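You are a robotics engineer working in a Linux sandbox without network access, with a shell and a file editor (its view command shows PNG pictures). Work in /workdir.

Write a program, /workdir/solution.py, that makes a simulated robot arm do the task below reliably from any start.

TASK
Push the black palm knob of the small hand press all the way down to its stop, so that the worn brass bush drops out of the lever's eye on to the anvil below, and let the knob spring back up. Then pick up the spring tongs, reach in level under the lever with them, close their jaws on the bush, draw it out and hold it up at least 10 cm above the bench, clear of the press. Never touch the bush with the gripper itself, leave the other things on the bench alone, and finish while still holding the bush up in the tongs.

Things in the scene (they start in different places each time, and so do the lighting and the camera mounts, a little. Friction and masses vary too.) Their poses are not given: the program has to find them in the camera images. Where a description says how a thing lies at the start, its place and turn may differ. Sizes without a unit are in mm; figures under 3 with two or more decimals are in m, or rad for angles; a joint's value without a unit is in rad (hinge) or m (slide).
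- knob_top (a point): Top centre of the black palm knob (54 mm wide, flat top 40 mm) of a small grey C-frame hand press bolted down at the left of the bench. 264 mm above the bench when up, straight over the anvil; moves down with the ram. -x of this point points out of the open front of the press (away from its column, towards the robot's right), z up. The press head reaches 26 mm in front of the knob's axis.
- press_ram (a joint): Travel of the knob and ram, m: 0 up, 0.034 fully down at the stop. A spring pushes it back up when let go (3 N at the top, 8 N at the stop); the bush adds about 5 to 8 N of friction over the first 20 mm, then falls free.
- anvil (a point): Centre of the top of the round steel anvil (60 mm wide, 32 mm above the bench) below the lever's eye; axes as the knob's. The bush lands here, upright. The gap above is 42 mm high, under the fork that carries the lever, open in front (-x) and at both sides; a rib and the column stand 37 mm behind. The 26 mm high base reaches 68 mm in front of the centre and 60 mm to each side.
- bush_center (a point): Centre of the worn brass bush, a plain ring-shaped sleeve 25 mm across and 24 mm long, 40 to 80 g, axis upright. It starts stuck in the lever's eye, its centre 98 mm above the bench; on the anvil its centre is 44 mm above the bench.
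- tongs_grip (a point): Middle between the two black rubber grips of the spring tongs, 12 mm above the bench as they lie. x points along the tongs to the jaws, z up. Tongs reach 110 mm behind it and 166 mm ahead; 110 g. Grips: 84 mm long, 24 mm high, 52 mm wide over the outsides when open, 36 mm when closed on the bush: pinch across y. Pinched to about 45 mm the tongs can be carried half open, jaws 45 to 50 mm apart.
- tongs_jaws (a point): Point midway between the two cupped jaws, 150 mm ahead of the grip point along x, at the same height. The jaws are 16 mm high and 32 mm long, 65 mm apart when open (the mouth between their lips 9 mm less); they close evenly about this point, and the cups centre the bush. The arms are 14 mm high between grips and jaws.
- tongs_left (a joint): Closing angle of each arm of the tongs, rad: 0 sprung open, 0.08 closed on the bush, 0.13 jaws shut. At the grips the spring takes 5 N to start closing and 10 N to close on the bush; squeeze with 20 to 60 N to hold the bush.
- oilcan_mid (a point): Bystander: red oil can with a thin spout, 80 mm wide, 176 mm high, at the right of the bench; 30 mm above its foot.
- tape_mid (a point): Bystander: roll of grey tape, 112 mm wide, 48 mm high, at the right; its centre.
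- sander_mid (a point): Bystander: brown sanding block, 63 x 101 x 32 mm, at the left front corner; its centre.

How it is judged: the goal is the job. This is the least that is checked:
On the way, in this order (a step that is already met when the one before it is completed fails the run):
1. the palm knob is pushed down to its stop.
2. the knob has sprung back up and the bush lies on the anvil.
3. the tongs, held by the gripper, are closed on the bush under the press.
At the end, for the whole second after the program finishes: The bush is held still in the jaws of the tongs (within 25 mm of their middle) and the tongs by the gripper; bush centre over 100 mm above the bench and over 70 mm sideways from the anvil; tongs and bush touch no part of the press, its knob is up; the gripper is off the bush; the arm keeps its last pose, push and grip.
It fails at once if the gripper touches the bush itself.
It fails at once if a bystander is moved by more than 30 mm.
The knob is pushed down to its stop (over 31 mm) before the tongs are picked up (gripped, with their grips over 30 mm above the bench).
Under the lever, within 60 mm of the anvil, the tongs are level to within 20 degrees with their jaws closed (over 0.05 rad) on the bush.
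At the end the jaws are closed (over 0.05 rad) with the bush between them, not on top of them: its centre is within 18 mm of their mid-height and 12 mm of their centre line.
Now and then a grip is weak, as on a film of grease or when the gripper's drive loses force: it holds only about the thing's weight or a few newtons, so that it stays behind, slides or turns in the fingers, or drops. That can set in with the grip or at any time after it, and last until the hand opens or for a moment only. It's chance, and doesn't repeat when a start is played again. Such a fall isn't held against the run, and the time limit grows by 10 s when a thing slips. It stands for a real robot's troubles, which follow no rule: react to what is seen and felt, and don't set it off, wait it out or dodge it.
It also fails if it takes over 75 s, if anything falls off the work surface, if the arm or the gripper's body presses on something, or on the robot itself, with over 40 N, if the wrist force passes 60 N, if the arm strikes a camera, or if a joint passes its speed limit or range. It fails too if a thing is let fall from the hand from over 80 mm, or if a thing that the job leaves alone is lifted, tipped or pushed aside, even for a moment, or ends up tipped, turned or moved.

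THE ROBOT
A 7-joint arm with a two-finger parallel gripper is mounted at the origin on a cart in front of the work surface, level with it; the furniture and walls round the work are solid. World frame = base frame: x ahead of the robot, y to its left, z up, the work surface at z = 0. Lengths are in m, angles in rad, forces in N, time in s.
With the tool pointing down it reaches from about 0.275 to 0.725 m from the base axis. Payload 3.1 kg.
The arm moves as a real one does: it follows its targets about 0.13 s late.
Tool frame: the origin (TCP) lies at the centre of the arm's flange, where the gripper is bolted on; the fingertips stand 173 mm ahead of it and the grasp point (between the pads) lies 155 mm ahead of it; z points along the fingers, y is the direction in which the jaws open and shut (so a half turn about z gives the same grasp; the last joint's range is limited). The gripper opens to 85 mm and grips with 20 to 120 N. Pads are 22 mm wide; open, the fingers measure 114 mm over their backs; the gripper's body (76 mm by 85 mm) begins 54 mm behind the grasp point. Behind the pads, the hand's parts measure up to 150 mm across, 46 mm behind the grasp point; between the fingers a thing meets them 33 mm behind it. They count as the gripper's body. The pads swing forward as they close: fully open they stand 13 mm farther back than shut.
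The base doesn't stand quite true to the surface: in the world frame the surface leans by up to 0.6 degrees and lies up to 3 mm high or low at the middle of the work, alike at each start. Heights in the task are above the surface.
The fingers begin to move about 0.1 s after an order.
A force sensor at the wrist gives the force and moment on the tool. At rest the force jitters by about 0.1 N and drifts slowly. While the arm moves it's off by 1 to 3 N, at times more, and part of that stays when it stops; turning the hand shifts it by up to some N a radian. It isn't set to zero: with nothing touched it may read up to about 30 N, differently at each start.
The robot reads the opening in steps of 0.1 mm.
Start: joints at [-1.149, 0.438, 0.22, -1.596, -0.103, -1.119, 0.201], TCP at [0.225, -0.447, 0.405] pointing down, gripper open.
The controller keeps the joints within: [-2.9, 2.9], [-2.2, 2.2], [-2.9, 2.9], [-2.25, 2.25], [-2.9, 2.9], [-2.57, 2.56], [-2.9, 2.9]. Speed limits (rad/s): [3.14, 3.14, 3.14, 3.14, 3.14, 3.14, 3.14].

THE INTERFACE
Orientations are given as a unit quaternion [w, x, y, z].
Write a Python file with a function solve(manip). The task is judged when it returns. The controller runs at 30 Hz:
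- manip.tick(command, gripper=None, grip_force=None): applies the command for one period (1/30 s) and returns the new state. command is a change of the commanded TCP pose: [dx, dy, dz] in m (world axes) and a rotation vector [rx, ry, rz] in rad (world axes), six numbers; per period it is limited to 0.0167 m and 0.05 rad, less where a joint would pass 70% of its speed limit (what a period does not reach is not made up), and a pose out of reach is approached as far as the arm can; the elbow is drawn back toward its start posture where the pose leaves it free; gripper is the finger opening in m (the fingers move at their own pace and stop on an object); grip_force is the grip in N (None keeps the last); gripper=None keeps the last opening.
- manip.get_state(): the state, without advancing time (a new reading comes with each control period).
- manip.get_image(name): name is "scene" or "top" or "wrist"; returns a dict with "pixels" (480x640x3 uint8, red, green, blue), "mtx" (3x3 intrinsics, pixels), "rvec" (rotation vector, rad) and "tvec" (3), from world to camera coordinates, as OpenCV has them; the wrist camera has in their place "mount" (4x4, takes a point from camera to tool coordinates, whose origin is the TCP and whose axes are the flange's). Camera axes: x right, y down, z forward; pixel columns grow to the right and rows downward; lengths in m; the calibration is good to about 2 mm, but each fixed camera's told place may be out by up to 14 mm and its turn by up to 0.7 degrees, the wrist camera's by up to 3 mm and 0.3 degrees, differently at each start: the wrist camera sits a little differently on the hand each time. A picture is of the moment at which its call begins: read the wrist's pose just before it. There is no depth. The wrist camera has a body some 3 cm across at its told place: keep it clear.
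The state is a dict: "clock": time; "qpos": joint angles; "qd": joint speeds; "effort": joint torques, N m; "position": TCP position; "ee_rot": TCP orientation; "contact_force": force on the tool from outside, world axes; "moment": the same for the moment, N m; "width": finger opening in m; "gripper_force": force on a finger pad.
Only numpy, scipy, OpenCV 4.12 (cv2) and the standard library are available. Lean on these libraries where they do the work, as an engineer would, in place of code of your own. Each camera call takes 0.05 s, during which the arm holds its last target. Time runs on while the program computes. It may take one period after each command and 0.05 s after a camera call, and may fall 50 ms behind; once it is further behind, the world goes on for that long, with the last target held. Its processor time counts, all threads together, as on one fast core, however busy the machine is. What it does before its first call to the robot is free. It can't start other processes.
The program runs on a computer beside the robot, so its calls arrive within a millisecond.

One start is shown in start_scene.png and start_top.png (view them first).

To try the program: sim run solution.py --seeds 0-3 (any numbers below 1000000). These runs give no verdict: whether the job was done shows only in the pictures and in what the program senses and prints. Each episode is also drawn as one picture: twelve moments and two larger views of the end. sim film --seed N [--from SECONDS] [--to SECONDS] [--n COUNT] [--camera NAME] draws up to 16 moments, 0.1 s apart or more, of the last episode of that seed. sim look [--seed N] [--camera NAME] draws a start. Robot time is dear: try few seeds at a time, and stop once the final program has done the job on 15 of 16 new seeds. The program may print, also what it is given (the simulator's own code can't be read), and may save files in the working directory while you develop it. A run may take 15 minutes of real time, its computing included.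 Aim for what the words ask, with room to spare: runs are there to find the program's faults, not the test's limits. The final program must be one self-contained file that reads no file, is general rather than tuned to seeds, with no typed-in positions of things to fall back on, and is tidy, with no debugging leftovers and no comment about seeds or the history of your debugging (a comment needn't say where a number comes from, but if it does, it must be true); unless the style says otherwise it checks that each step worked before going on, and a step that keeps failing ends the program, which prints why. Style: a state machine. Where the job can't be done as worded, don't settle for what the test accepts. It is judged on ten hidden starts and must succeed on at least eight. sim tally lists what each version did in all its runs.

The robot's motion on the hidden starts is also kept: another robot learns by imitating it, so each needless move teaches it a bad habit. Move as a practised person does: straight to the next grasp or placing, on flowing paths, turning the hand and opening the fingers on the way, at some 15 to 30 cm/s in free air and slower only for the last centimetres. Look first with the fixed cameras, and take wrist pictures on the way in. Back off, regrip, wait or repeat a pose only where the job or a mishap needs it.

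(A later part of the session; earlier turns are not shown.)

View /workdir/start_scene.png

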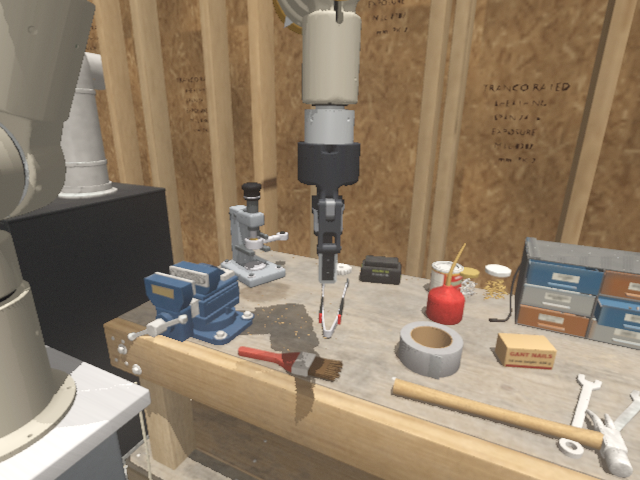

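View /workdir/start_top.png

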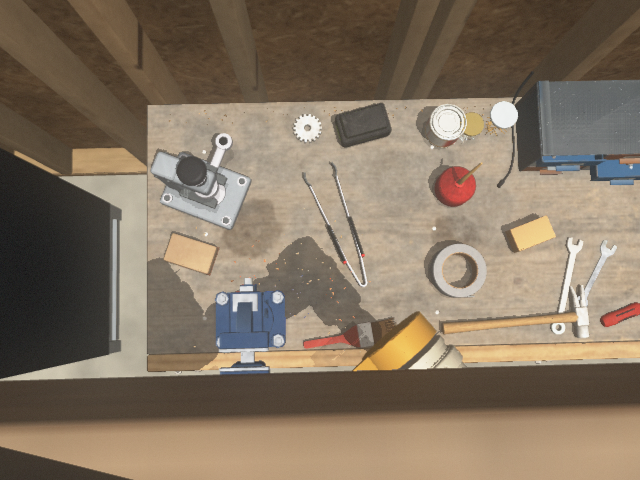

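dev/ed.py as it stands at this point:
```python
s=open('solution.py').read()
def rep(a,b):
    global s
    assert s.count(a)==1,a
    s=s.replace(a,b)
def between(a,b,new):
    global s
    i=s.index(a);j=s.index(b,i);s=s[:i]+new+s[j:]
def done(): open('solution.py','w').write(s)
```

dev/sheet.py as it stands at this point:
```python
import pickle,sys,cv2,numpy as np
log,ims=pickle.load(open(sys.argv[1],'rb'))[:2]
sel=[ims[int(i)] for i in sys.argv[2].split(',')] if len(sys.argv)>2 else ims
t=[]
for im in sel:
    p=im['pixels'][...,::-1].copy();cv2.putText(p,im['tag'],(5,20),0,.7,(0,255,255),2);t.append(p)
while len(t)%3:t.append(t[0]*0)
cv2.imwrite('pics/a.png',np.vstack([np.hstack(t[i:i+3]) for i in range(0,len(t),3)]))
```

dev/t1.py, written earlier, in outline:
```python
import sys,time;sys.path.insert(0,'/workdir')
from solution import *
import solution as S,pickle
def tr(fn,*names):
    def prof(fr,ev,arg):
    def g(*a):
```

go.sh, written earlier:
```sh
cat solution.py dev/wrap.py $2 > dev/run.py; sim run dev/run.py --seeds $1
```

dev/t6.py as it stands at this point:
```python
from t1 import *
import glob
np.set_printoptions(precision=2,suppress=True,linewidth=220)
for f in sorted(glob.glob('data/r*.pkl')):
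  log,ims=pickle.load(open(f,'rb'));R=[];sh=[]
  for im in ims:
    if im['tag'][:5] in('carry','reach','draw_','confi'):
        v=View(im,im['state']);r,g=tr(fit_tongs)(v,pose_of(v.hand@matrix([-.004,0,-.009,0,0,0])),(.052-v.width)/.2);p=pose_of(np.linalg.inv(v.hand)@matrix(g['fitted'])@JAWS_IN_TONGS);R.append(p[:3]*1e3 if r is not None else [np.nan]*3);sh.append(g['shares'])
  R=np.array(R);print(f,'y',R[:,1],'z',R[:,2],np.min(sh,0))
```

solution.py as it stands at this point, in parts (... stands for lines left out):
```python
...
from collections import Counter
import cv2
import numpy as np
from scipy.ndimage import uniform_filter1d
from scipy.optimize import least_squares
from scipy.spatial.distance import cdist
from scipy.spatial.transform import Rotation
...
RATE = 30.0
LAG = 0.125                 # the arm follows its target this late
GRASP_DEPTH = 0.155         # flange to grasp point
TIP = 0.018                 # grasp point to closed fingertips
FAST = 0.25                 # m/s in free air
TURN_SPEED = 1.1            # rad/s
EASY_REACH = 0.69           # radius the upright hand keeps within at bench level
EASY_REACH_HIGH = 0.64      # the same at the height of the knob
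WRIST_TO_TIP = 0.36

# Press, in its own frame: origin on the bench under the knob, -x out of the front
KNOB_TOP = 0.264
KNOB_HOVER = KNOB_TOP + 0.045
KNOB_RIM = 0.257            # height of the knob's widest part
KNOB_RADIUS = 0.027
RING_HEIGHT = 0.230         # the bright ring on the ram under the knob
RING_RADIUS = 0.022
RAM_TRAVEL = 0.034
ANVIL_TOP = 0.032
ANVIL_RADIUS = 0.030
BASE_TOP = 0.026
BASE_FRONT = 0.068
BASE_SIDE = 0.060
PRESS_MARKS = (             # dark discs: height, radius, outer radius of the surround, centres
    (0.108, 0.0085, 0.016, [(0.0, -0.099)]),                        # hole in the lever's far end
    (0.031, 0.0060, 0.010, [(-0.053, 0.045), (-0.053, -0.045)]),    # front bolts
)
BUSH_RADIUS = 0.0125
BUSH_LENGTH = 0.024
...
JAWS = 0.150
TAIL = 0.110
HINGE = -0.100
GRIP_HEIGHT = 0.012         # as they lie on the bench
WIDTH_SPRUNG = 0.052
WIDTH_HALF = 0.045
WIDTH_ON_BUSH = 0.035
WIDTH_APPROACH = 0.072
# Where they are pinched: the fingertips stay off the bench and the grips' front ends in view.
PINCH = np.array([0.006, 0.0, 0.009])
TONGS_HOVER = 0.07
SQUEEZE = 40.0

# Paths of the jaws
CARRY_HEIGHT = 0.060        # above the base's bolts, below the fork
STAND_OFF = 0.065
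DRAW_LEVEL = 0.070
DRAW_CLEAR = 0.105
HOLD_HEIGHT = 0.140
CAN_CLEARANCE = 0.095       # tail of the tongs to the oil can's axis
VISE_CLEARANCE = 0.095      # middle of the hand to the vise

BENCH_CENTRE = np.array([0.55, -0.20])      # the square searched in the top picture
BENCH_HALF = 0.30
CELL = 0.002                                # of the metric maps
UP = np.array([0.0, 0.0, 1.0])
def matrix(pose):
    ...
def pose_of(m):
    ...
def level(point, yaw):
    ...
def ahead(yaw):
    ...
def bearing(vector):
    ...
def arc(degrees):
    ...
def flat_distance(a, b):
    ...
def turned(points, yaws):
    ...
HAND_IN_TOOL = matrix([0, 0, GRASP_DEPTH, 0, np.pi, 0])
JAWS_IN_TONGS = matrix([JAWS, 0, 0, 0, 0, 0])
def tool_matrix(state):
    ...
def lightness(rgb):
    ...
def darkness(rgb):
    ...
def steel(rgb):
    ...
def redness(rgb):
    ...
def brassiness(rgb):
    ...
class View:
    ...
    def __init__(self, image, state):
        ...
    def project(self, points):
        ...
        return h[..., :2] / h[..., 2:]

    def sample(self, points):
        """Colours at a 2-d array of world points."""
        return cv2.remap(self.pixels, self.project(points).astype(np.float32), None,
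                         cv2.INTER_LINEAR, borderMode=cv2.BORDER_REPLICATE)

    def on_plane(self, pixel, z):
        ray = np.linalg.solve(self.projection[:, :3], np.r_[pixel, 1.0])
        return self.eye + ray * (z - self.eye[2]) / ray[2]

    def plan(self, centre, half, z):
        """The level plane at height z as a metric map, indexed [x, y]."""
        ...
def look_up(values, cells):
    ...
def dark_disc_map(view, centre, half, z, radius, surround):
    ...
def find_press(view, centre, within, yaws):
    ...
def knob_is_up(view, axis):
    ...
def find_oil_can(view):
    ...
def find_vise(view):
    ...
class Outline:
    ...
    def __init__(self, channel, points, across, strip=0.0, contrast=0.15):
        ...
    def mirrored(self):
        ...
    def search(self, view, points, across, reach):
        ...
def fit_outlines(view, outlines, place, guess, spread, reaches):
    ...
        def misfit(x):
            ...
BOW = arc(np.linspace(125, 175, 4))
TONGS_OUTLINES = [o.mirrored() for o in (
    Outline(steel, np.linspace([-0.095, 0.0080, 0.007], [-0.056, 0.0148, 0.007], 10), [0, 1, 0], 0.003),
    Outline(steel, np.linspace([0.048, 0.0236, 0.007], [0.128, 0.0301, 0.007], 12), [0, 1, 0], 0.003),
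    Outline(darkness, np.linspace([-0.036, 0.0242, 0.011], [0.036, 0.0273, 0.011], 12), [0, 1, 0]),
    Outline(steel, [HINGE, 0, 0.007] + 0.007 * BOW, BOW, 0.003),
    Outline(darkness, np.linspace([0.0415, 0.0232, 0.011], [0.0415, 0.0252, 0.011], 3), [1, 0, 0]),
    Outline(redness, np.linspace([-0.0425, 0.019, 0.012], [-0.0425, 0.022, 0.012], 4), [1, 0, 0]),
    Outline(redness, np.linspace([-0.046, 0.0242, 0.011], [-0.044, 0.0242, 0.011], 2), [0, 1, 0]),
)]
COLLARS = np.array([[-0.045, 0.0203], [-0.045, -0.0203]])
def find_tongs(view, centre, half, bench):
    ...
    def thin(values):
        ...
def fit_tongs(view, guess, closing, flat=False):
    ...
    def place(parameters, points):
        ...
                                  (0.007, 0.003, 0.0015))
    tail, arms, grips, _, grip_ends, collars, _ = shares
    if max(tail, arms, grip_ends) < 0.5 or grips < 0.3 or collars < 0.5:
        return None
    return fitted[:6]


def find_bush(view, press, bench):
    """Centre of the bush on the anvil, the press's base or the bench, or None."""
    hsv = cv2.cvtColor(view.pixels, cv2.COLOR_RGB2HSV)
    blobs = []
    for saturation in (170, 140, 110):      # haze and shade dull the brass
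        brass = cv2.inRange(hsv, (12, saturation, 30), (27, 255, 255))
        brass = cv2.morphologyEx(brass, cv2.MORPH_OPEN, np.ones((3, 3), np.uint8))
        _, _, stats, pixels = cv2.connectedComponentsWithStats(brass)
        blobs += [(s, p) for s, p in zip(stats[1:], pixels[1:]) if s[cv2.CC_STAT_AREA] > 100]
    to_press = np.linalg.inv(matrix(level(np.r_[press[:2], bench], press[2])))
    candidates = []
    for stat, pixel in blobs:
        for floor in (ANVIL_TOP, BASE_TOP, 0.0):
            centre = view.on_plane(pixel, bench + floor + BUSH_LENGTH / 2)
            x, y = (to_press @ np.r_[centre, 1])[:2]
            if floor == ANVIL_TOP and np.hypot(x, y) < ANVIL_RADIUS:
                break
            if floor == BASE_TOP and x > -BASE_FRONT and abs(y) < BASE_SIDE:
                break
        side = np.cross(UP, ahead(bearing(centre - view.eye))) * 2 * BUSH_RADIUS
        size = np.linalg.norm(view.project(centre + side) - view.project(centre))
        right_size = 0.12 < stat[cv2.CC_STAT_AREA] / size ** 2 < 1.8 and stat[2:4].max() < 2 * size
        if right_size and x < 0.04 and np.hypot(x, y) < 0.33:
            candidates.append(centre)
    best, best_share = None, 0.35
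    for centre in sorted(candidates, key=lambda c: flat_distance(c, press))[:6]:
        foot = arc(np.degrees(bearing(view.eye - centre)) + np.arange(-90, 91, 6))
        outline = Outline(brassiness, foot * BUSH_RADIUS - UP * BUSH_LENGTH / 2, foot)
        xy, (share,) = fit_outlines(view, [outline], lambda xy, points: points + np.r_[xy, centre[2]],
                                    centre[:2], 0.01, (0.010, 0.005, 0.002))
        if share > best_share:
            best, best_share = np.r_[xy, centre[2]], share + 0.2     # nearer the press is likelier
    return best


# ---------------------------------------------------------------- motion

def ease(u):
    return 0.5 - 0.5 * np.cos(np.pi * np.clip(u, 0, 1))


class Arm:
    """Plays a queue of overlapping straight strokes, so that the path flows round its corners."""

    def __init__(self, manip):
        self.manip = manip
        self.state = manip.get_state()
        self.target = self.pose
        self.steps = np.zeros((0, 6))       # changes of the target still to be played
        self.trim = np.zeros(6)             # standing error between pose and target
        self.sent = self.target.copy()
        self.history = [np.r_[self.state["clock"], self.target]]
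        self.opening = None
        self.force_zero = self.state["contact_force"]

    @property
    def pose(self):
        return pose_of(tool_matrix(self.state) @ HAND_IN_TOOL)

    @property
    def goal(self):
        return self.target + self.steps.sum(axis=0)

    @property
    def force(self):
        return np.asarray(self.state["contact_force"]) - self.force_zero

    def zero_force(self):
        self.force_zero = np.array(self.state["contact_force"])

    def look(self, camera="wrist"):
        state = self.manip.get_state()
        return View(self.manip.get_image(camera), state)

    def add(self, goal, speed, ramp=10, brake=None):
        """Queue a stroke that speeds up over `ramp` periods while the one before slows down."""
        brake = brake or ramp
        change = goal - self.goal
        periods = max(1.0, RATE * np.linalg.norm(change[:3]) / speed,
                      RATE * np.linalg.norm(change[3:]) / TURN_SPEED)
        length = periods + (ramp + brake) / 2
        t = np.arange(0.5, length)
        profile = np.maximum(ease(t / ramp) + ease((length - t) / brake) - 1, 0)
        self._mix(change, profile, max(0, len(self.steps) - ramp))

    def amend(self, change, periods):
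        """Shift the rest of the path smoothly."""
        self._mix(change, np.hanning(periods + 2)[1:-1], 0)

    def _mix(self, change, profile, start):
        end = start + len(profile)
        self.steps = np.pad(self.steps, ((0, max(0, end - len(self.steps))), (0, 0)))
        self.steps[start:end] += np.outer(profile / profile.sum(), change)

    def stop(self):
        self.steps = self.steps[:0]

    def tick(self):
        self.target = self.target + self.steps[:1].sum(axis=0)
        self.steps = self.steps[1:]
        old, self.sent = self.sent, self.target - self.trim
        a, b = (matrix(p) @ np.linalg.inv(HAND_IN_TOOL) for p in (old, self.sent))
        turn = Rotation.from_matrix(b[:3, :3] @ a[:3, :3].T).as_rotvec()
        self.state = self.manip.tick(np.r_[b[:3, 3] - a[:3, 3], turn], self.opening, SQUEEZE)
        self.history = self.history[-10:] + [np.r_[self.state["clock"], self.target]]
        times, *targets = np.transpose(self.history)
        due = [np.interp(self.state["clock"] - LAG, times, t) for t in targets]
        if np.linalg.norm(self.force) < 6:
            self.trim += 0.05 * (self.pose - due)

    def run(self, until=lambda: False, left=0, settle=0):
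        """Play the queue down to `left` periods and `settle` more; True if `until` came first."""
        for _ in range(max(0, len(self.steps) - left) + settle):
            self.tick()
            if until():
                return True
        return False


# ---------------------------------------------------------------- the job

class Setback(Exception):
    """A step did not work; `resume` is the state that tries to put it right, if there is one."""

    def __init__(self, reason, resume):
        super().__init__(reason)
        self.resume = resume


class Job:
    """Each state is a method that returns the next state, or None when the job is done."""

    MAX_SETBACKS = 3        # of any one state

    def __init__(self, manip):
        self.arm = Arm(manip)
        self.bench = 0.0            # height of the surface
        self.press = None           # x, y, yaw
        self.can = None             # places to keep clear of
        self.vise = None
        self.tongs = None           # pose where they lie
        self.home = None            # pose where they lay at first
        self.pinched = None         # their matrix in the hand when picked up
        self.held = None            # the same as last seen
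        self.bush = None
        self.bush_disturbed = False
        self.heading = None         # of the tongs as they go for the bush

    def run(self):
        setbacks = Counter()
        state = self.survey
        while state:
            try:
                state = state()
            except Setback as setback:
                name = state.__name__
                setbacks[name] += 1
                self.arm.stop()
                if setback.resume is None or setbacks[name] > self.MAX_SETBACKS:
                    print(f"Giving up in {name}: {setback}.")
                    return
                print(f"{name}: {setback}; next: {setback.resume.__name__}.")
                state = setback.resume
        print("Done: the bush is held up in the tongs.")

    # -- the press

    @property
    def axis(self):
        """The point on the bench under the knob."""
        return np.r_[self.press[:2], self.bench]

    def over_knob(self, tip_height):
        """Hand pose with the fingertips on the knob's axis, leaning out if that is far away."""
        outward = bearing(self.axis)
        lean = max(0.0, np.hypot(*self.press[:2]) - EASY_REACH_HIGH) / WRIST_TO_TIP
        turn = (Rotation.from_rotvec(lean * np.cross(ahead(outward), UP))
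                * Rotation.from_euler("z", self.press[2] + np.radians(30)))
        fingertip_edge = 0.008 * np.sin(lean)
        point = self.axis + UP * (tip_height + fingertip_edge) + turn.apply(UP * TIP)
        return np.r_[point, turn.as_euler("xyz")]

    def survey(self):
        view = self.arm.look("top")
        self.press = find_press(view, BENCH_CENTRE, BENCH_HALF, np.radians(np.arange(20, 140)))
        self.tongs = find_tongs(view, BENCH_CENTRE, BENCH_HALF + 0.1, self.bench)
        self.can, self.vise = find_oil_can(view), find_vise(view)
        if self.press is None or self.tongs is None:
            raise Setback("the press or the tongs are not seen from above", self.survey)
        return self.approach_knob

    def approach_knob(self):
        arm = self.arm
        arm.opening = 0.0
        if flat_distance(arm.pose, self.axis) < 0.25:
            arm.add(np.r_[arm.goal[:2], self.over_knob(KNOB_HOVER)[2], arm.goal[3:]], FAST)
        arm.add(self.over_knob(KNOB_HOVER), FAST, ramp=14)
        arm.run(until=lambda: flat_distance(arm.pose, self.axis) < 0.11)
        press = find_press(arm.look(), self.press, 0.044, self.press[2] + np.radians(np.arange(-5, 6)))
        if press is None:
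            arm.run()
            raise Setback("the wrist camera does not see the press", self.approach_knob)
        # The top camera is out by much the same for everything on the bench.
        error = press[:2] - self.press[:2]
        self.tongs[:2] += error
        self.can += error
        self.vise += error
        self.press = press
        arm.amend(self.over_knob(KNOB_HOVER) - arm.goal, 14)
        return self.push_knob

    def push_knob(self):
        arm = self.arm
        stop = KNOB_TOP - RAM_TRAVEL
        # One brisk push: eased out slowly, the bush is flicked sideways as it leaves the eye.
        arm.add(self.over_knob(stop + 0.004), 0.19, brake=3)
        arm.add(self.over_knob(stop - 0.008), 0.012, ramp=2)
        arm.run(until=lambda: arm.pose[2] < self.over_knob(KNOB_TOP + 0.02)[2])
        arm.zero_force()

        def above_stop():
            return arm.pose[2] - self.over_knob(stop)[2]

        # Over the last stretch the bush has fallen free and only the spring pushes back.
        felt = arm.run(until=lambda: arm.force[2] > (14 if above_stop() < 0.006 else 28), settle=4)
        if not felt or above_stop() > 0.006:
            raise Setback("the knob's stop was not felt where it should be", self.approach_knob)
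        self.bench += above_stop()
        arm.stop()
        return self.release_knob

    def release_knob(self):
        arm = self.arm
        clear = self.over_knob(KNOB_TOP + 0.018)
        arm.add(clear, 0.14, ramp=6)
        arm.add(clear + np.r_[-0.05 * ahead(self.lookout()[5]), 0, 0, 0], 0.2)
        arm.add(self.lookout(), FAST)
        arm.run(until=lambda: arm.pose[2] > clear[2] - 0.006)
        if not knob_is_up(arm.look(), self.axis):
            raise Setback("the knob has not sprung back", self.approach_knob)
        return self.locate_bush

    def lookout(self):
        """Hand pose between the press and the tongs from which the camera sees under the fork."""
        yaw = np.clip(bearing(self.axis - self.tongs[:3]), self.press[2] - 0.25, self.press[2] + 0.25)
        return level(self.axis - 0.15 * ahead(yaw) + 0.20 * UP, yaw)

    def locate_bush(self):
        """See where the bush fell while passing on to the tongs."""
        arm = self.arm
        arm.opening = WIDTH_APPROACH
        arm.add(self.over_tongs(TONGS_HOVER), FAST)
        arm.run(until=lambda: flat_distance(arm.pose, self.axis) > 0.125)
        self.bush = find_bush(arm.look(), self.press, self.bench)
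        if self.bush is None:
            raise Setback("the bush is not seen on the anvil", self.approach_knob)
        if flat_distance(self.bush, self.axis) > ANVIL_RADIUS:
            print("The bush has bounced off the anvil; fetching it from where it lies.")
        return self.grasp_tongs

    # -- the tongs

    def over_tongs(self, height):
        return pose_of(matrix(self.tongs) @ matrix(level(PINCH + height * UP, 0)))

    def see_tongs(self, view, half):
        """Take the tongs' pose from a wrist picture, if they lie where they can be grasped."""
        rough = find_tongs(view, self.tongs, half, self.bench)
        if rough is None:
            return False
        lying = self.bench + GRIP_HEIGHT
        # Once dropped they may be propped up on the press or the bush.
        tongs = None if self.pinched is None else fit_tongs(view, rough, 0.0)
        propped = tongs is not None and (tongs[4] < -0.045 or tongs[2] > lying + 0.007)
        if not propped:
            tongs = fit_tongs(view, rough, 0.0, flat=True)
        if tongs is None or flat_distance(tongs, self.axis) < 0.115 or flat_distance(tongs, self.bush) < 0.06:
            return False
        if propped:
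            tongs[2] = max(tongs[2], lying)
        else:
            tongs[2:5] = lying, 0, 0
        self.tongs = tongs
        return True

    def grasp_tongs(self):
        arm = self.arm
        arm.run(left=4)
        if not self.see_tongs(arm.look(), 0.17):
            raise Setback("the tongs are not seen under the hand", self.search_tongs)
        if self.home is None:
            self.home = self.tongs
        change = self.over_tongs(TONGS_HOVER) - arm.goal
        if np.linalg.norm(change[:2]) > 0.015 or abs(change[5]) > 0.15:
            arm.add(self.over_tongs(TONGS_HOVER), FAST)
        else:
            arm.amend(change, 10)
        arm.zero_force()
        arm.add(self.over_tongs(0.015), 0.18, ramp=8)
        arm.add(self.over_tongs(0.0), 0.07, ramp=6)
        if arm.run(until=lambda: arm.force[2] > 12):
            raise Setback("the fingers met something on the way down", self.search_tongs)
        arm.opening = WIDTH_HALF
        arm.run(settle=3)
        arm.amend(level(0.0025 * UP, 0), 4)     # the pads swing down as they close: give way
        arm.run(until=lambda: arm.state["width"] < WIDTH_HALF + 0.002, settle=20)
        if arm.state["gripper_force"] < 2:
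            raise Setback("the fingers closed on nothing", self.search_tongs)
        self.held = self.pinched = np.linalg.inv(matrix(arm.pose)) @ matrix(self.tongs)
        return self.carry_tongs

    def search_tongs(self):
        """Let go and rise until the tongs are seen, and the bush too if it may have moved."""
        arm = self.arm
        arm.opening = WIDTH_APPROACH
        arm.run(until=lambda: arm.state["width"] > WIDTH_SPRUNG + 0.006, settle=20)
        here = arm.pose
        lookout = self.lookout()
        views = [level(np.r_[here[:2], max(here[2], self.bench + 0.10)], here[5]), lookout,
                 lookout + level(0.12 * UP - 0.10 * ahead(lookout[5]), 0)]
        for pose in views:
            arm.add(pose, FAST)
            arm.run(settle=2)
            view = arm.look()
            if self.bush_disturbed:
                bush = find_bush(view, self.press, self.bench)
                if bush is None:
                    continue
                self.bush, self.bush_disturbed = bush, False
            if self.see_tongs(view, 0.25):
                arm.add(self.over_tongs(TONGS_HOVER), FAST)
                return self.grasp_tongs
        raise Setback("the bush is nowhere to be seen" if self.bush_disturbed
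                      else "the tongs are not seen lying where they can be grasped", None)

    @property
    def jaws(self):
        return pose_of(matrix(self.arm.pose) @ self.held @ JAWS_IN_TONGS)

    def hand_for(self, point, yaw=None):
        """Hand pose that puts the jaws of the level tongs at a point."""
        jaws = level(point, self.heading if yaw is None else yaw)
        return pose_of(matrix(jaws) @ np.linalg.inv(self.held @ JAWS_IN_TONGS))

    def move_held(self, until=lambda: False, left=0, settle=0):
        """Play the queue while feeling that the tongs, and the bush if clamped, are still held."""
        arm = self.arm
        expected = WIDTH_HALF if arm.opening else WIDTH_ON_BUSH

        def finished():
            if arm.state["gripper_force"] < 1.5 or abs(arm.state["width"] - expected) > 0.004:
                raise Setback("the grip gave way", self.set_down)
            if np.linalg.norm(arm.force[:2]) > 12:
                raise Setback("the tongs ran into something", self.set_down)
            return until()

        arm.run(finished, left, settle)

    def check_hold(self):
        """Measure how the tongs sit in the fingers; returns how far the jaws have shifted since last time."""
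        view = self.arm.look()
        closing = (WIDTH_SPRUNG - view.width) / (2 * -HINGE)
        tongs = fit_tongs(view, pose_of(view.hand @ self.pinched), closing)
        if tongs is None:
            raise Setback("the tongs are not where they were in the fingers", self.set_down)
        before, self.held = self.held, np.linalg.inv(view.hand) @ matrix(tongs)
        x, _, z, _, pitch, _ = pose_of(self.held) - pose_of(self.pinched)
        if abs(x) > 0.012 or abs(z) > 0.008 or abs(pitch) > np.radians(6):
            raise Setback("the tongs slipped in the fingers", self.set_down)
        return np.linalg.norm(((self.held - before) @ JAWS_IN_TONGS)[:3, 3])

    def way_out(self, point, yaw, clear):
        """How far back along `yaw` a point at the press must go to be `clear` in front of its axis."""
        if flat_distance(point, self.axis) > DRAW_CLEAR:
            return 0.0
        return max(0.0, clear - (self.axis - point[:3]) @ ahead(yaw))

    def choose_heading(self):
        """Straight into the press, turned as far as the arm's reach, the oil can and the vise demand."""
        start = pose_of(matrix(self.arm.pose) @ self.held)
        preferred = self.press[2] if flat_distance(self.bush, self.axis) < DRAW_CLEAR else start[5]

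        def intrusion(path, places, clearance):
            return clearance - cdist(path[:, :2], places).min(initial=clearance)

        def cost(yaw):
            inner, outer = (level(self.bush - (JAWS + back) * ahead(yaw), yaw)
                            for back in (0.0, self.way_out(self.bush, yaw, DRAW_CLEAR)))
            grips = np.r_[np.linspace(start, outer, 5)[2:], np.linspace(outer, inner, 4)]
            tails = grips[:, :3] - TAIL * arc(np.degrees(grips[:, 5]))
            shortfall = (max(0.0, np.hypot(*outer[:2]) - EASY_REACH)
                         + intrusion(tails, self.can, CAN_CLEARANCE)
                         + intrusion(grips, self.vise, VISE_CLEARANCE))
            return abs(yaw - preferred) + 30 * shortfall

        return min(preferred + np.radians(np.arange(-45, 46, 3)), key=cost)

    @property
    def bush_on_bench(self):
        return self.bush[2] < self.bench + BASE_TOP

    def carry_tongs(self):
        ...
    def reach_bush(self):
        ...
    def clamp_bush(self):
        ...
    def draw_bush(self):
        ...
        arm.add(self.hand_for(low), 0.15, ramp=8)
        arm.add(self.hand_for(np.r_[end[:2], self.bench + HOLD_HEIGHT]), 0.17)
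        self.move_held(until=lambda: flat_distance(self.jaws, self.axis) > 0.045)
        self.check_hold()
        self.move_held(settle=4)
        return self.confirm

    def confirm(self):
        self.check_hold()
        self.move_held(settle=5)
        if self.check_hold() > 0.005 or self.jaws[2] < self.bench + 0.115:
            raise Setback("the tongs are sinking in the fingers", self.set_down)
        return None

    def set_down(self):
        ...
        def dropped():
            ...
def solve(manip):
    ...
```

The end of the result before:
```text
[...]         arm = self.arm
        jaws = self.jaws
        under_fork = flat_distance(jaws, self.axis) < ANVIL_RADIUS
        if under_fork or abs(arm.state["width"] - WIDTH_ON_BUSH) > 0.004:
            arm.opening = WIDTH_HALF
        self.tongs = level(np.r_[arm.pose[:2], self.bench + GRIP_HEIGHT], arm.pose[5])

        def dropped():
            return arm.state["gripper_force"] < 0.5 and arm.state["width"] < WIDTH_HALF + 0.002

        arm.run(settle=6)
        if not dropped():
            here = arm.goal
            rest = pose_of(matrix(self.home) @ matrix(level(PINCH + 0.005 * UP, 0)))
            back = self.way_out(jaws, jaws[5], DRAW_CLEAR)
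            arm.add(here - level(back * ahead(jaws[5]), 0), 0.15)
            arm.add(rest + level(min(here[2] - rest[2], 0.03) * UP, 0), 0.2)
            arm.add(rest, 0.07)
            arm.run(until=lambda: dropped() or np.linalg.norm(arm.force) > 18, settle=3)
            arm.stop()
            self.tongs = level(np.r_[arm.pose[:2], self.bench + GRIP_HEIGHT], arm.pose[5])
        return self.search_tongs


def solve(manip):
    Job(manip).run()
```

```bash
cd /workdir; cat > dev/p.py <<'E'
from ed import *
rep('''        if self.bush is None:
            raise Setback("the bush is not seen on the anvil"''','''        if self.bush is None:                   # look once more, standing still in front of the press
            arm.stop()
            arm.add(level(self.axis - 0.15 * ahead(self.press[2]) + 0.18 * UP, self.press[2]), FAST)
            arm.run(settle=4)
            self.bush = find_bush(arm.look(), self.press, self.bench)
            arm.add(self.over_tongs(TONGS_HOVER), FAST)
        if self.bush is None:
            raise Setback("the bush is not seen on the anvil"''')
rep('the bush is flicked','the bush can be flicked')
rep('''    def confirm(self):
''','''    def confirm(self):
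        """The jaws must be up, still and firmly closed on the bush."""
''')
rep('''            raise Setback("the tongs are sinking in the fingers", self.set_down)
''','''            raise Setback("the tongs are sinking in the fingers", self.set_down)
        if self.arm.state["gripper_force"] < SQUEEZE / 2:
            raise Setback("the grip is too weak to hold the bush", self.set_down)
''')
rep('TONGS_HOVER = 0.07\n','TONGS_HOVER = 0.07          # height above the pinch from which they are measured\n')
rep('WRIST_TO_TIP = 0.36\n','WRIST_TO_TIP = 0.36         # leaning the hand gains this much reach per radian\n')
rep('STAND_OFF = 0.065\nDRAW_LEVEL = 0.070\nDRAW_CLEAR = 0.105\n','''STAND_OFF = 0.065           # lined up this far in front of the bush
DRAW_LEVEL = 0.070          # drawn this far out before rising
DRAW_CLEAR = 0.105          # held up this far from the anvil
''')
rep('self.force_zero = self.state["contact_force"]','self.force_zero = np.array(self.state["contact_force"])')
done()
E
python dev/p.py; sim run solution.py --seeds 100-107
```

```text
seed 100: ran (12.25 s)
  peaks (forces smoothed over 0.04 s; joint_speed as a share of its limit): {'wrist_N': 18.58, 'joint_speed': 0.25}
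  printed:
    Done: the bush is held up in the tongs.
seed 101: ran (12.75 s)
  peaks (forces smoothed over 0.04 s; joint_speed as a share of its limit): {'wrist_N': 18.18, 'joint_speed': 0.25}
  printed:
    Done: the bush is held up in the tongs.
seed 102: ran (12.38 s)
  peaks (forces smoothed over 0.04 s; joint_speed as a share of its limit): {'wrist_N': 20.29, 'joint_speed': 0.26}
  printed:
    Done: the bush is held up in the tongs.
seed 103: ran (12.28 s)
  peaks (forces smoothed over 0.04 s; joint_speed as a share of its limit): {'wrist_N': 22.59, 'joint_speed': 0.26}
  printed:
    Done: the bush is held up in the tongs.
seed 104: ran (12.32 s)
  peaks (forces smoothed over 0.04 s; joint_speed as a share of its limit): {'wrist_N': 18.88, 'joint_speed': 0.27}
  printed:
    Done: the bush is held up in the tongs.
seed 105: ran (13.05 s)
  peaks (forces smoothed over 0.04 s; joint_speed as a share of its limit): {'wrist_N': 18.54, 'joint_speed': 0.24}
  printed:
    Done: the bush is held up in the tongs.
seed 106: ran (12.65 s)
  peaks (forces smoothed over 0.04 s; joint_speed as a share of its limit): {'wrist_N': 22.44, 'joint_speed': 0.26}
  printed:
    Done: the bush is held up in the tongs.
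seed 107: ran (12.92 s)
  peaks (forces smoothed over 0.04 s; joint_speed as a share of its limit): {'wrist_N': 24.95, 'joint_speed': 0.3}
  printed:
    Done: the bush is held up in the tongs.
seed 100 drawn, picture: /workdir/pics/film_61_100.png
seed 101 drawn, picture: /workdir/pics/film_61_101.png
seed 102 drawn, picture: /workdir/pics/film_61_102.png
seed 103 drawn, picture: /workdir/pics/film_61_103.png
seed 104 drawn, picture: /workdir/pics/film_61_104.png
seed 105 drawn, picture: /workdir/pics/film_61_105.png
seed 106 drawn, picture: /workdir/pics/film_61_106.png
seed 107 drawn, picture: /workdir/pics/film_61_107.png
8 run
```

```bash
cd /workdir; sim run solution.py --seeds 108-115
```

View /workdir/pics/film_61_107.png

```text
seed 108: ran (12.72 s)
  peaks (forces smoothed over 0.04 s; joint_speed as a share of its limit): {'wrist_N': 18.05, 'joint_speed': 0.25}
  printed:
    Done: the bush is held up in the tongs.
seed 109: ran (13.35 s)
  peaks (forces smoothed over 0.04 s; joint_speed as a share of its limit): {'wrist_N': 22.23, 'joint_speed': 0.25}
  printed:
    Done: the bush is held up in the tongs.
seed 110: ran (12.15 s)
  peaks (forces smoothed over 0.04 s; joint_speed as a share of its limit): {'wrist_N': 24.91, 'joint_speed': 0.27}
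  printed:
    Done: the bush is held up in the tongs.
seed 111: ran (11.58 s)
  peaks (forces smoothed over 0.04 s; joint_speed as a share of its limit): {'wrist_N': 22.02, 'joint_speed': 0.25}
  printed:
    Done: the bush is held up in the tongs.
seed 112: ran (12.45 s)
  peaks (forces smoothed over 0.04 s; joint_speed as a share of its limit): {'wrist_N': 24.62, 'joint_speed': 0.25}
  printed:
    Done: the bush is held up in the tongs.
seed 113: stopped at 8.76 s: the arm or the gripper's body pressed on something with over 40 N (gripper body on bench_vice_c9) (8.76 s)
  peaks (forces smoothed over 0.04 s; joint_speed as a share of its limit): {'wrist_N': 43.42, 'joint_speed': 0.25}
  printed:
    The bush has bounced off the anvil; fetching it from where it lies.
    carry_tongs: the tongs ran into something; next: set_down.
seed 114: ran (12.65 s)
  peaks (forces smoothed over 0.04 s; joint_speed as a share of its limit): {'wrist_N': 21.72, 'joint_speed': 0.27}
  printed:
    Done: the bush is held up in the tongs.
seed 115: ran (12.72 s)
  peaks (forces smoothed over 0.04 s; joint_speed as a share of its limit): {'wrist_N': 18.62, 'joint_speed': 0.29}
  printed:
    Done: the bush is held up in the tongs.
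seed 108 drawn, picture: /workdir/pics/film_69_108.png
seed 109 drawn, picture: /workdir/pics/film_69_109.png
seed 110 drawn, picture: /workdir/pics/film_69_110.png
seed 111 drawn, picture: /workdir/pics/film_69_111.png
seed 112 drawn, picture: /workdir/pics/film_69_112.png
seed 113 drawn, picture: /workdir/pics/film_69_113.png
seed 114 drawn, picture: /workdir/pics/film_69_114.png
seed 115 drawn, picture: /workdir/pics/film_69_115.png
8 run
```

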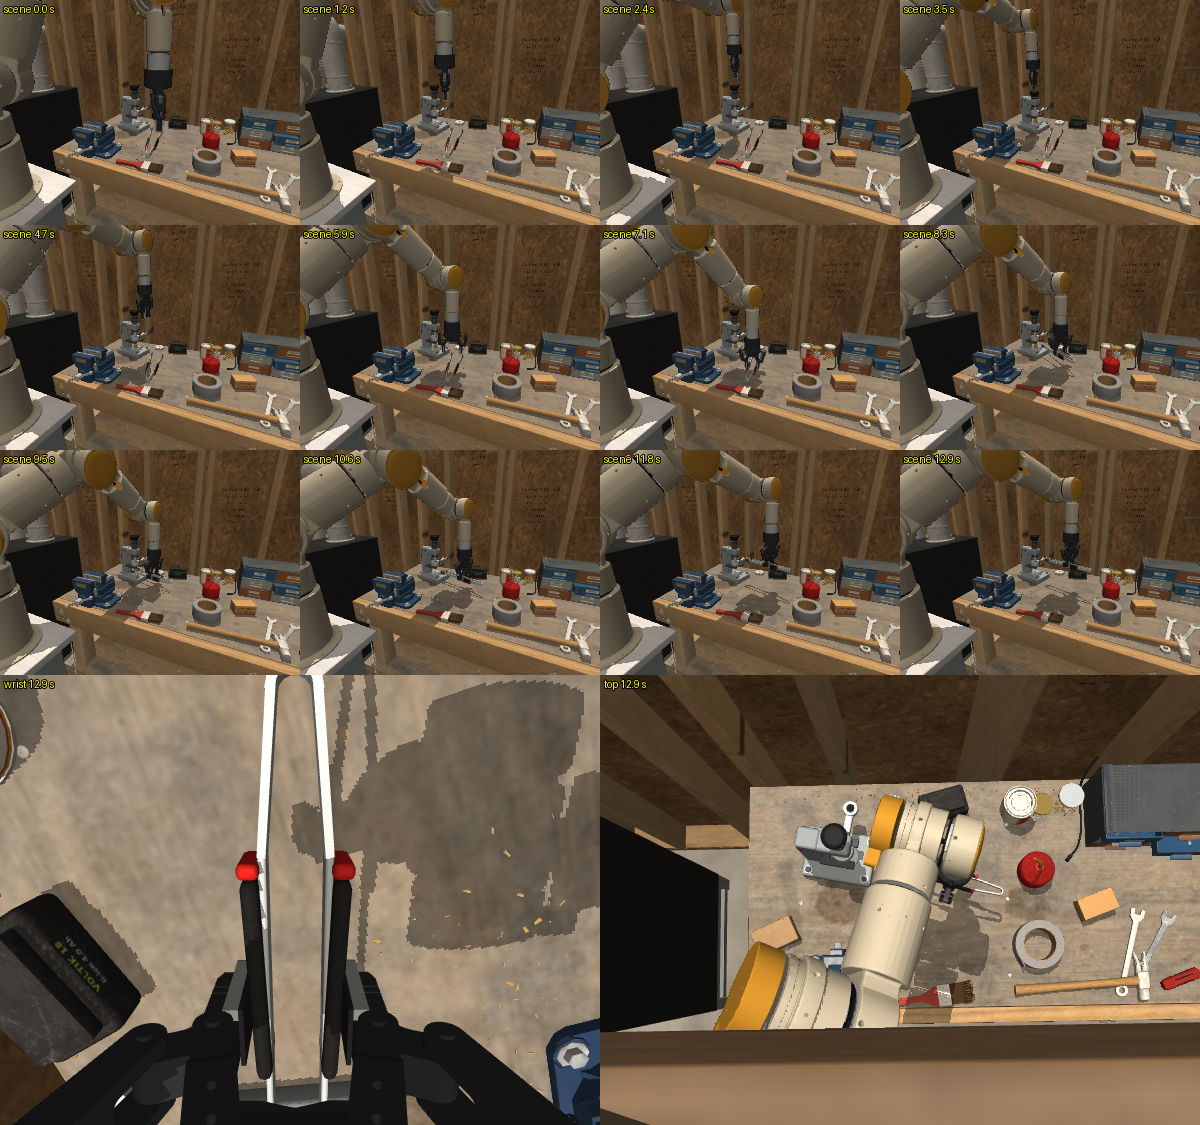

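```bash
cd /workdir; printf "def grasp_tongs(s): return None\nJob.grasp_tongs=grasp_tongs\n" > dev/f.py; sh dev/go.sh 113 dev/f.py > dev/out.txt; cat dev/out.txt; f=$(grep -oE "^ +r[0-9]+" dev/out.txt | tr -d ' '); python dev/sheet.py data/$f.pkl 0,3,4
```

View /workdir/pics/a.png

View /workdir/pics/film_69_113.png

```text
seed 113: ran (6.65 s)
  peaks (forces smoothed over 0.04 s; joint_speed as a share of its limit): {'wrist_N': 24.35, 'joint_speed': 0.25}
  printed:
     0.00 survey F0 w85.4 | find_press [650. -12.  91.] | find_oil_can [[ 612.7 -503.5]]
     0.05 approach_knob F2 w0.0 | find_press [638. -22.  91.]
     2.47 push_knob F20 w0.0
     3.87 release_knob F24 w0.0 | knob_is_up True
    The bush has bounced off the anvil; fetching it from where it lies.
     4.58 locate_bush F3 w71.9 | find_bush [458.5 -14.9  12.6]
     5.30 grasp_tongs F0 w71.9
    Done: the bush is held up in the tongs.
    bench 0.6 heading None jaws False q7max 1.61 q4max -1.00 trim [ 0.8 -2.8  3.5 -0.1  0.5 -0.2]
    r81423
seed 113 drawn, picture: /workdir/pics/film_70_113.png
1 run
```

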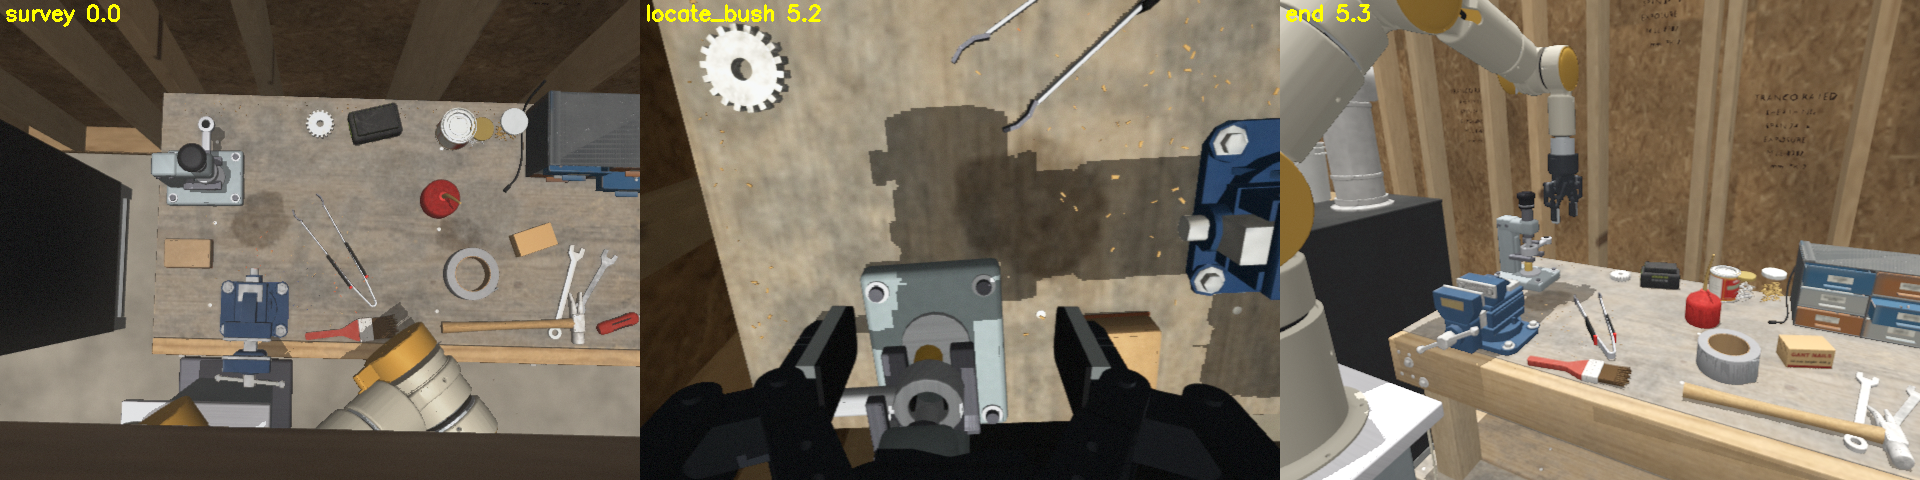

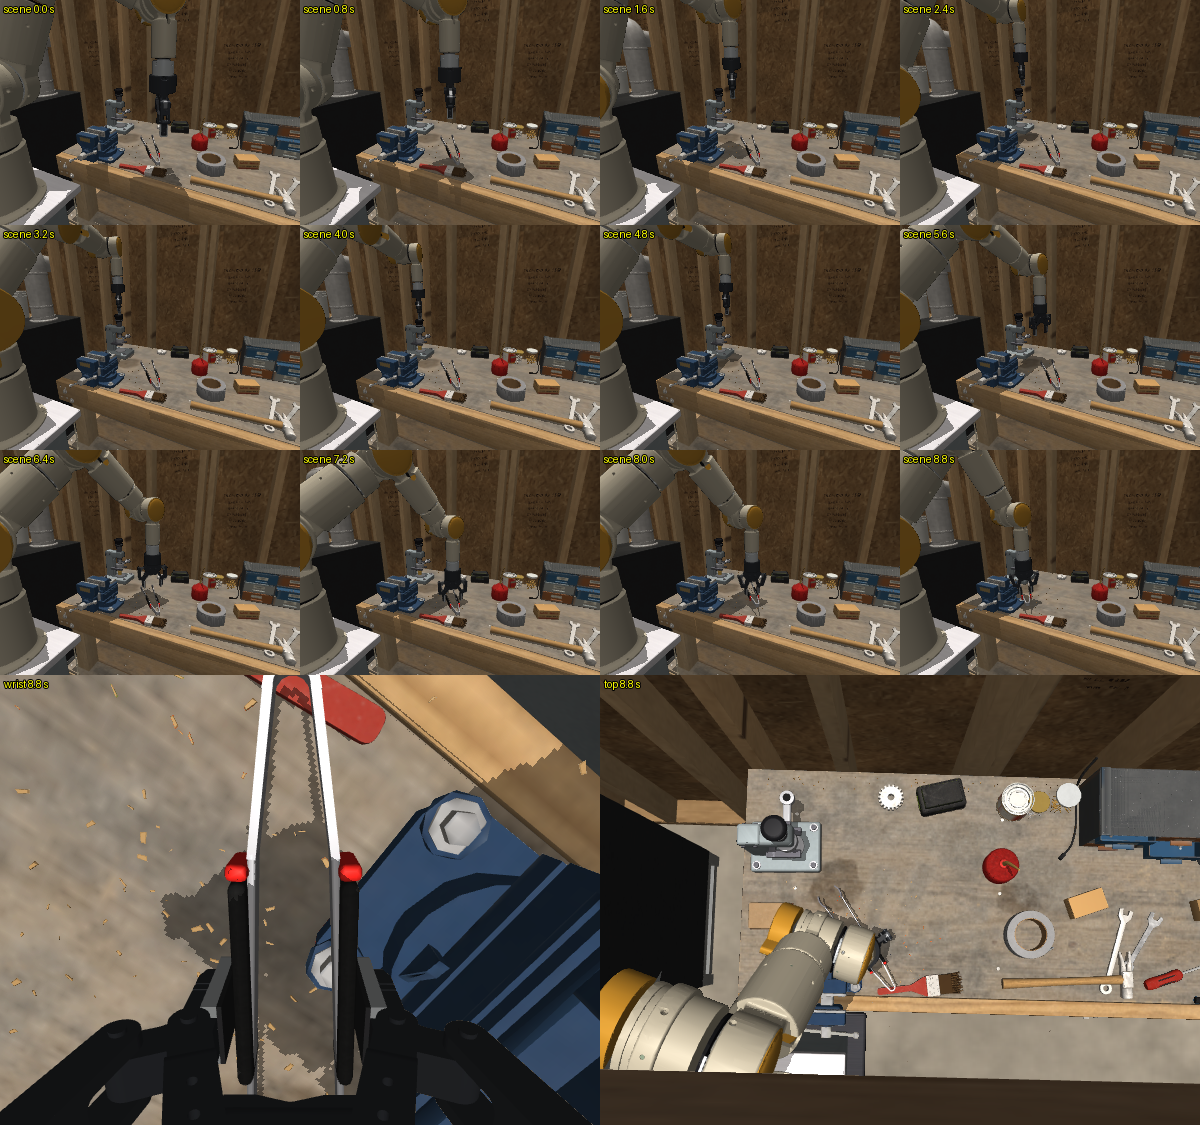

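```bash
cd /workdir; cat > dev/p.py <<'E'
from ed import *
between('def find_bush','# ---------------------------------------------------------------- motion','''def brass_patches(view):
    """Pixel outlines of the brass-coloured patches; haze and shade dull them, hence the several levels."""
    hsv = cv2.cvtColor(view.pixels, cv2.COLOR_RGB2HSV)
    for saturation in (170, 140, 110):
        brass = cv2.inRange(hsv, (12, saturation, 30), (27, 255, 255))
        brass = cv2.morphologyEx(brass, cv2.MORPH_CLOSE, np.ones((3, 3), np.uint8))
        for contour in cv2.findContours(brass, cv2.RETR_EXTERNAL, cv2.CHAIN_APPROX_SIMPLE)[0]:
            if cv2.contourArea(contour) > 60:
                yield cv2.convexHull(contour)


def find_bush(view, press, bench):
    """Centre of the bush on the anvil, the press's base or the bench, or None."""
    to_press = np.linalg.inv(matrix(level(np.r_[press[:2], bench], press[2])))
    candidates = []
    for patch in brass_patches(view):
        # The lever's eye may hide the top of the bush, so start from the near edge of its foot.
        for floor in (ANVIL_TOP, BASE_TOP, 0.0):
            rim = view.on_plane(patch[:, 0], bench + floor)
            near = min(rim, key=lambda p: flat_distance(p, view.eye))
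            away = ahead(bearing(rim.mean(axis=0) - view.eye))
            side = np.cross(UP, away)
            across = (rim - near) @ side
            foot = near + BUSH_RADIUS * away + (across.min() + across.max()) / 2 * side
            x, y = (to_press @ np.r_[foot, 1])[:2]
            if floor == ANVIL_TOP and np.hypot(x, y) < ANVIL_RADIUS:
                break
            if floor == BASE_TOP and x > -BASE_FRONT and abs(y) < BASE_SIDE:
                break
        width, length = np.ptp(across), np.ptp(rim @ away)
        if floor:
            plausible = 0.010 < width < 0.042 and length < 0.065
        else:                                   # in the open all of it must show
            area = cv2.contourArea(np.float32(1000 * rim[:, :2]))
            plausible = 0.022 < width < 0.040 and 0.022 < length < 0.065 and area > 0.65e6 * width * length
        if plausible and x < 0.04 and np.hypot(x, y) < 0.33:
            candidates.append((np.hypot(x, y), foot))
    for _, foot in sorted(candidates, key=lambda c: c[0])[:6]:
        front = arc(np.degrees(bearing(view.eye - foot)) + np.arange(-90, 91, 6))
        xy, (share,) = fit_outlines(view, [Outline(brassiness, front * BUSH_RADIUS, front)],
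                                    lambda xy, points: points + np.r_[xy, foot[2]],
                                    foot[:2], 0.01, (0.008, 0.004, 0.002))
        if share > 0.45:
            return np.r_[xy, foot[2] + BUSH_LENGTH / 2]
    return None


''')
between('    def on_plane','    def plan','''    def on_plane(self, pixels, z):
        """Where the rays through pixels (n, 2) meet the level plane at height z."""
        rays = np.linalg.solve(self.projection[:, :3], np.c_[pixels, np.ones(len(pixels))].T).T
        return self.eye + rays * (z - self.eye[2]) / rays[:, 2:]

''')
rep('        def cost(yaw):','        def shortfall(yaw):')
between('            shortfall = (max','    @property\n    def bush_on_bench','''            return (max(0.0, np.hypot(*outer[:2]) - EASY_REACH)
                    + intrusion(tails, self.can, CAN_CLEARANCE)
                    + intrusion(grips, self.vise, VISE_CLEARANCE))

        heading = min(preferred + np.radians(np.arange(-45, 46, 3)),
                      key=lambda yaw: abs(yaw - preferred) + 30 * shortfall(yaw))
        if shortfall(heading) > 0.035:
            raise Setback("there is no clear way to the bush", None)
        return heading

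''')
done()
E
cp solution.py dev/old.py; python dev/p.py; cat > dev/t12.py <<'E'
from t1 import *
import glob,old
np.set_printoptions(precision=1,suppress=True,linewidth=220);cv2.setNumThreads(1)
for f in sorted(glob.glob('data/r*.pkl')+glob.glob('data/sp_*')):
  log,ims=pickle.load(open(f,'rb'));v=View(ims[0],ims[0]['state']);p=find_press(v,BENCH_CENTRE,BENCH_HALF,np.radians(np.arange(20,140)))
  p=find_press(View(ims[1],ims[1]['state']),p,.044,p[2]+np.radians(np.arange(-5,6)));fp=[]
  for im in ims[1:]:
    if im['name']!='wrist':continue
    v=View(im,im['state']);r,g=tr(find_bush)(v,p,.0006);o=old.find_bush(old.View(im,im['state']),p,.0006);m=lambda r:None if r is None else (r-np.r_[p[:2],0])*1e3
    if im['tag'][:6] in('locate','search'): print(f[5:-4],im['tag'],m(r),m(o),g.get('share') and round(g['share'],2),g['ms'],[round(c[0]*1e3) for c in g['candidates']])
    elif r is not None and r[2]<.02:print('      other view',im['tag'],m(r))
E
OPENBLAS_NUM_THREADS=1 python dev/t12.py
```

```text
r15406 locate_bush 5.2 [-0.4  0.2 44.6] [-0.4  0.1 44.6] 1.0 10 [1, 0, 1]
r17776 locate_bush 5.1 [ 1.4  0.1 44.6] [ 1.5  0.1 44.6] 1.0 11 [2, 2, 2]
r2544 locate_bush 5.2 [ 0.6 -2.9 44.6] [ 0.6 -2.9 44.6] 1.0 11 [3, 3, 4, 143]
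r31593 locate_bush 5.9 [-0.5  4.6 44.6] [-0.4  4.6 44.6] 0.81 11 [5, 4, 4]
r33853 locate_bush 5.3 [-0.8 -1.1 44.6] [-0.7 -1.1 44.6] 1.0 14 [0, 0, 1]
r33853 search_tongs 13.9 [   4.3 -118.5   12.6] [   4.1 -118.5   12.6] 0.68 12 [119, 119, 119]
r33853 search_tongs 15.0 [   4.3 -117.5   12.6] [   4.3 -117.5   12.6] 0.94 12 [116, 116, 117]
      other view confirm 20.5 [ 141.3 -248.5   12.6]
      other view confirm 20.7 [ 141.4 -248.9   12.6]
r34324 locate_bush 4.9 [ 0.3 -2.7 44.6] [ 0.4 -2.7 44.6] 1.0 11 [2, 3, 3]
r34324 search_tongs 11.6 [ -70.3 -103.7   12.6] [ -70.3 -103.7   12.6] 0.84 9 [126, 127]
r34324 search_tongs 12.5 [ -70.  -106.    12.6] [ -69.8 -106.1   12.6] 0.84 12 [127, 128, 129]
r34324 search_tongs 13.6 [ -69.8 -104.9   12.6] [ -69.8 -104.9   12.6] 0.84 10 [126, 126, 128]
r3705 locate_bush 6.2 [ 2.8 -0.9 44.6] [ 2.9 -0.9 44.6] 1.0 8 [3, 3, 3]
r37331 locate_bush 5.2 [ 3.7 -2.  44.6] [ 3.6 -2.  44.6] 1.0 10 [4, 5]
r37331 search_tongs 12.1 [ -2.9 -25.   44.6] [ -3.4 -26.6  44.6] 0.55 13 [12, 26, 26]
r64138 locate_bush 5.7 [ 6.1  1.  44.6] [ 6.1  1.  44.6] 1.0 11 [7, 6, 6]
r65770 locate_bush 4.8 [-0.8  0.2 44.6] [-0.8  0.2 44.6] 1.0 9 [1, 1, 1]
r70291 locate_bush 5.2 [ 1.5 -2.3 44.6] [ 1.5 -2.3 44.6] 1.0 10 [3, 3]
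r72572 locate_bush 5.0 [-0.8  1.  44.6] [-0.9  1.  44.6] 1.0 9 [2, 1, 1, 100]
r72572 search_tongs 9.9 None None None 4 []
r72572 search_tongs 10.7 [-1.1  1.1 44.6] [-1.1  1.1 44.6] 1.0 9 [1, 1, 1, 156]
r76978 locate_bush 5.1 [-1.  -0.9 44.6] [-1.  -0.9 44.6] 1.0 10 [1, 1, 1]
r81423 locate_bush 5.2 [ 4.9 12.2 44.6] [-179.5    7.1   12.6] 1.0 12 [14, 13, 13]
r85992 locate_bush 4.8 [ 1.1 -1.5 44.6] [ 1.1 -1.5 44.6] 1.0 9 [2, 2, 3]
r89980 locate_bush 5.0 [-7.4  0.5 44.6] [-7.4  0.5 44.6] 1.0 10 [7, 7, 7]
r95352 locate_bush 5.2 [ 1.2 -0.6 44.6] [ 1.2 -0.6 44.6] 1.0 10 [1, 2, 1]
r95352 search_tongs 9.2 None None None 2 []
r97672 locate_bush 5.1 [-2.4 -2.9 44.6] [-2.4 -3.  44.6] 0.65 11 [258, 3, 4]
r98864 locate_bush 4.5 [ 3.1 -0.4 44.6] [ 3.1 -0.4 44.6] 1.0 10 [15, 3, 3]
sp_0.006 locate_bush 7.6 [-15.4   1.   44.6] [-15.5   1.1  44.6] 0.97 11 [14, 15, 15]
sp_0.02 locate_bush 6.1 [-17.8   1.2  44.6] [-17.8   1.2  44.6] 0.97 12 [17, 17, 17]
sp_0.045 locate_bush 5.8 [-39.2  30.   38.6] [-39.5  30.2  38.6] 0.84 12 [51, 51, 51]
sp_0.09 locate_bush 5.5 [-49.9  38.6  38.6] [-49.9  38.5  38.6] 1.0 10 [63, 63, 63]
sp_0.14 locate_bush 5.3 [ 3.9 -2.9 44.6] [ 3.9 -2.9 44.6] 1.0 11 [5, 5, 5]
sp_r2544_0.11 locate_bush 5.3 [ 0.9 -0.7 44.6] [ 0.9 -0.7 44.6] 1.0 9 [1, 1, 1]
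sp_r2544_0.125 locate_bush 5.3 [-1.2 -0.9 44.6] [-1.2 -0.9 44.6] 1.0 11 [1, 1, 1]
sp_r2544_0.14 locate_bush 5.2 [ 0.3 -3.2 44.6] [ 0.3 -3.2 44.6] 1.0 10 [3, 3, 3]
sp_r2544_0.16 locate_bush 5.2 [ 2.  -0.2 44.6] [ 2.  -0.2 44.6] 1.0 10 [2, 2, 2]
sp_r2544_0.18 locate_bush 5.2 [ 1.1 -2.4 44.6] [ 1.1 -2.5 44.6] 1.0 10 [2, 2, 3]
sp_r2544_0.21 locate_bush 5.1 [ 4.7 -0.6 44.6] [ 4.7 -0.6 44.6] 1.0 11 [5, 5, 5]
```

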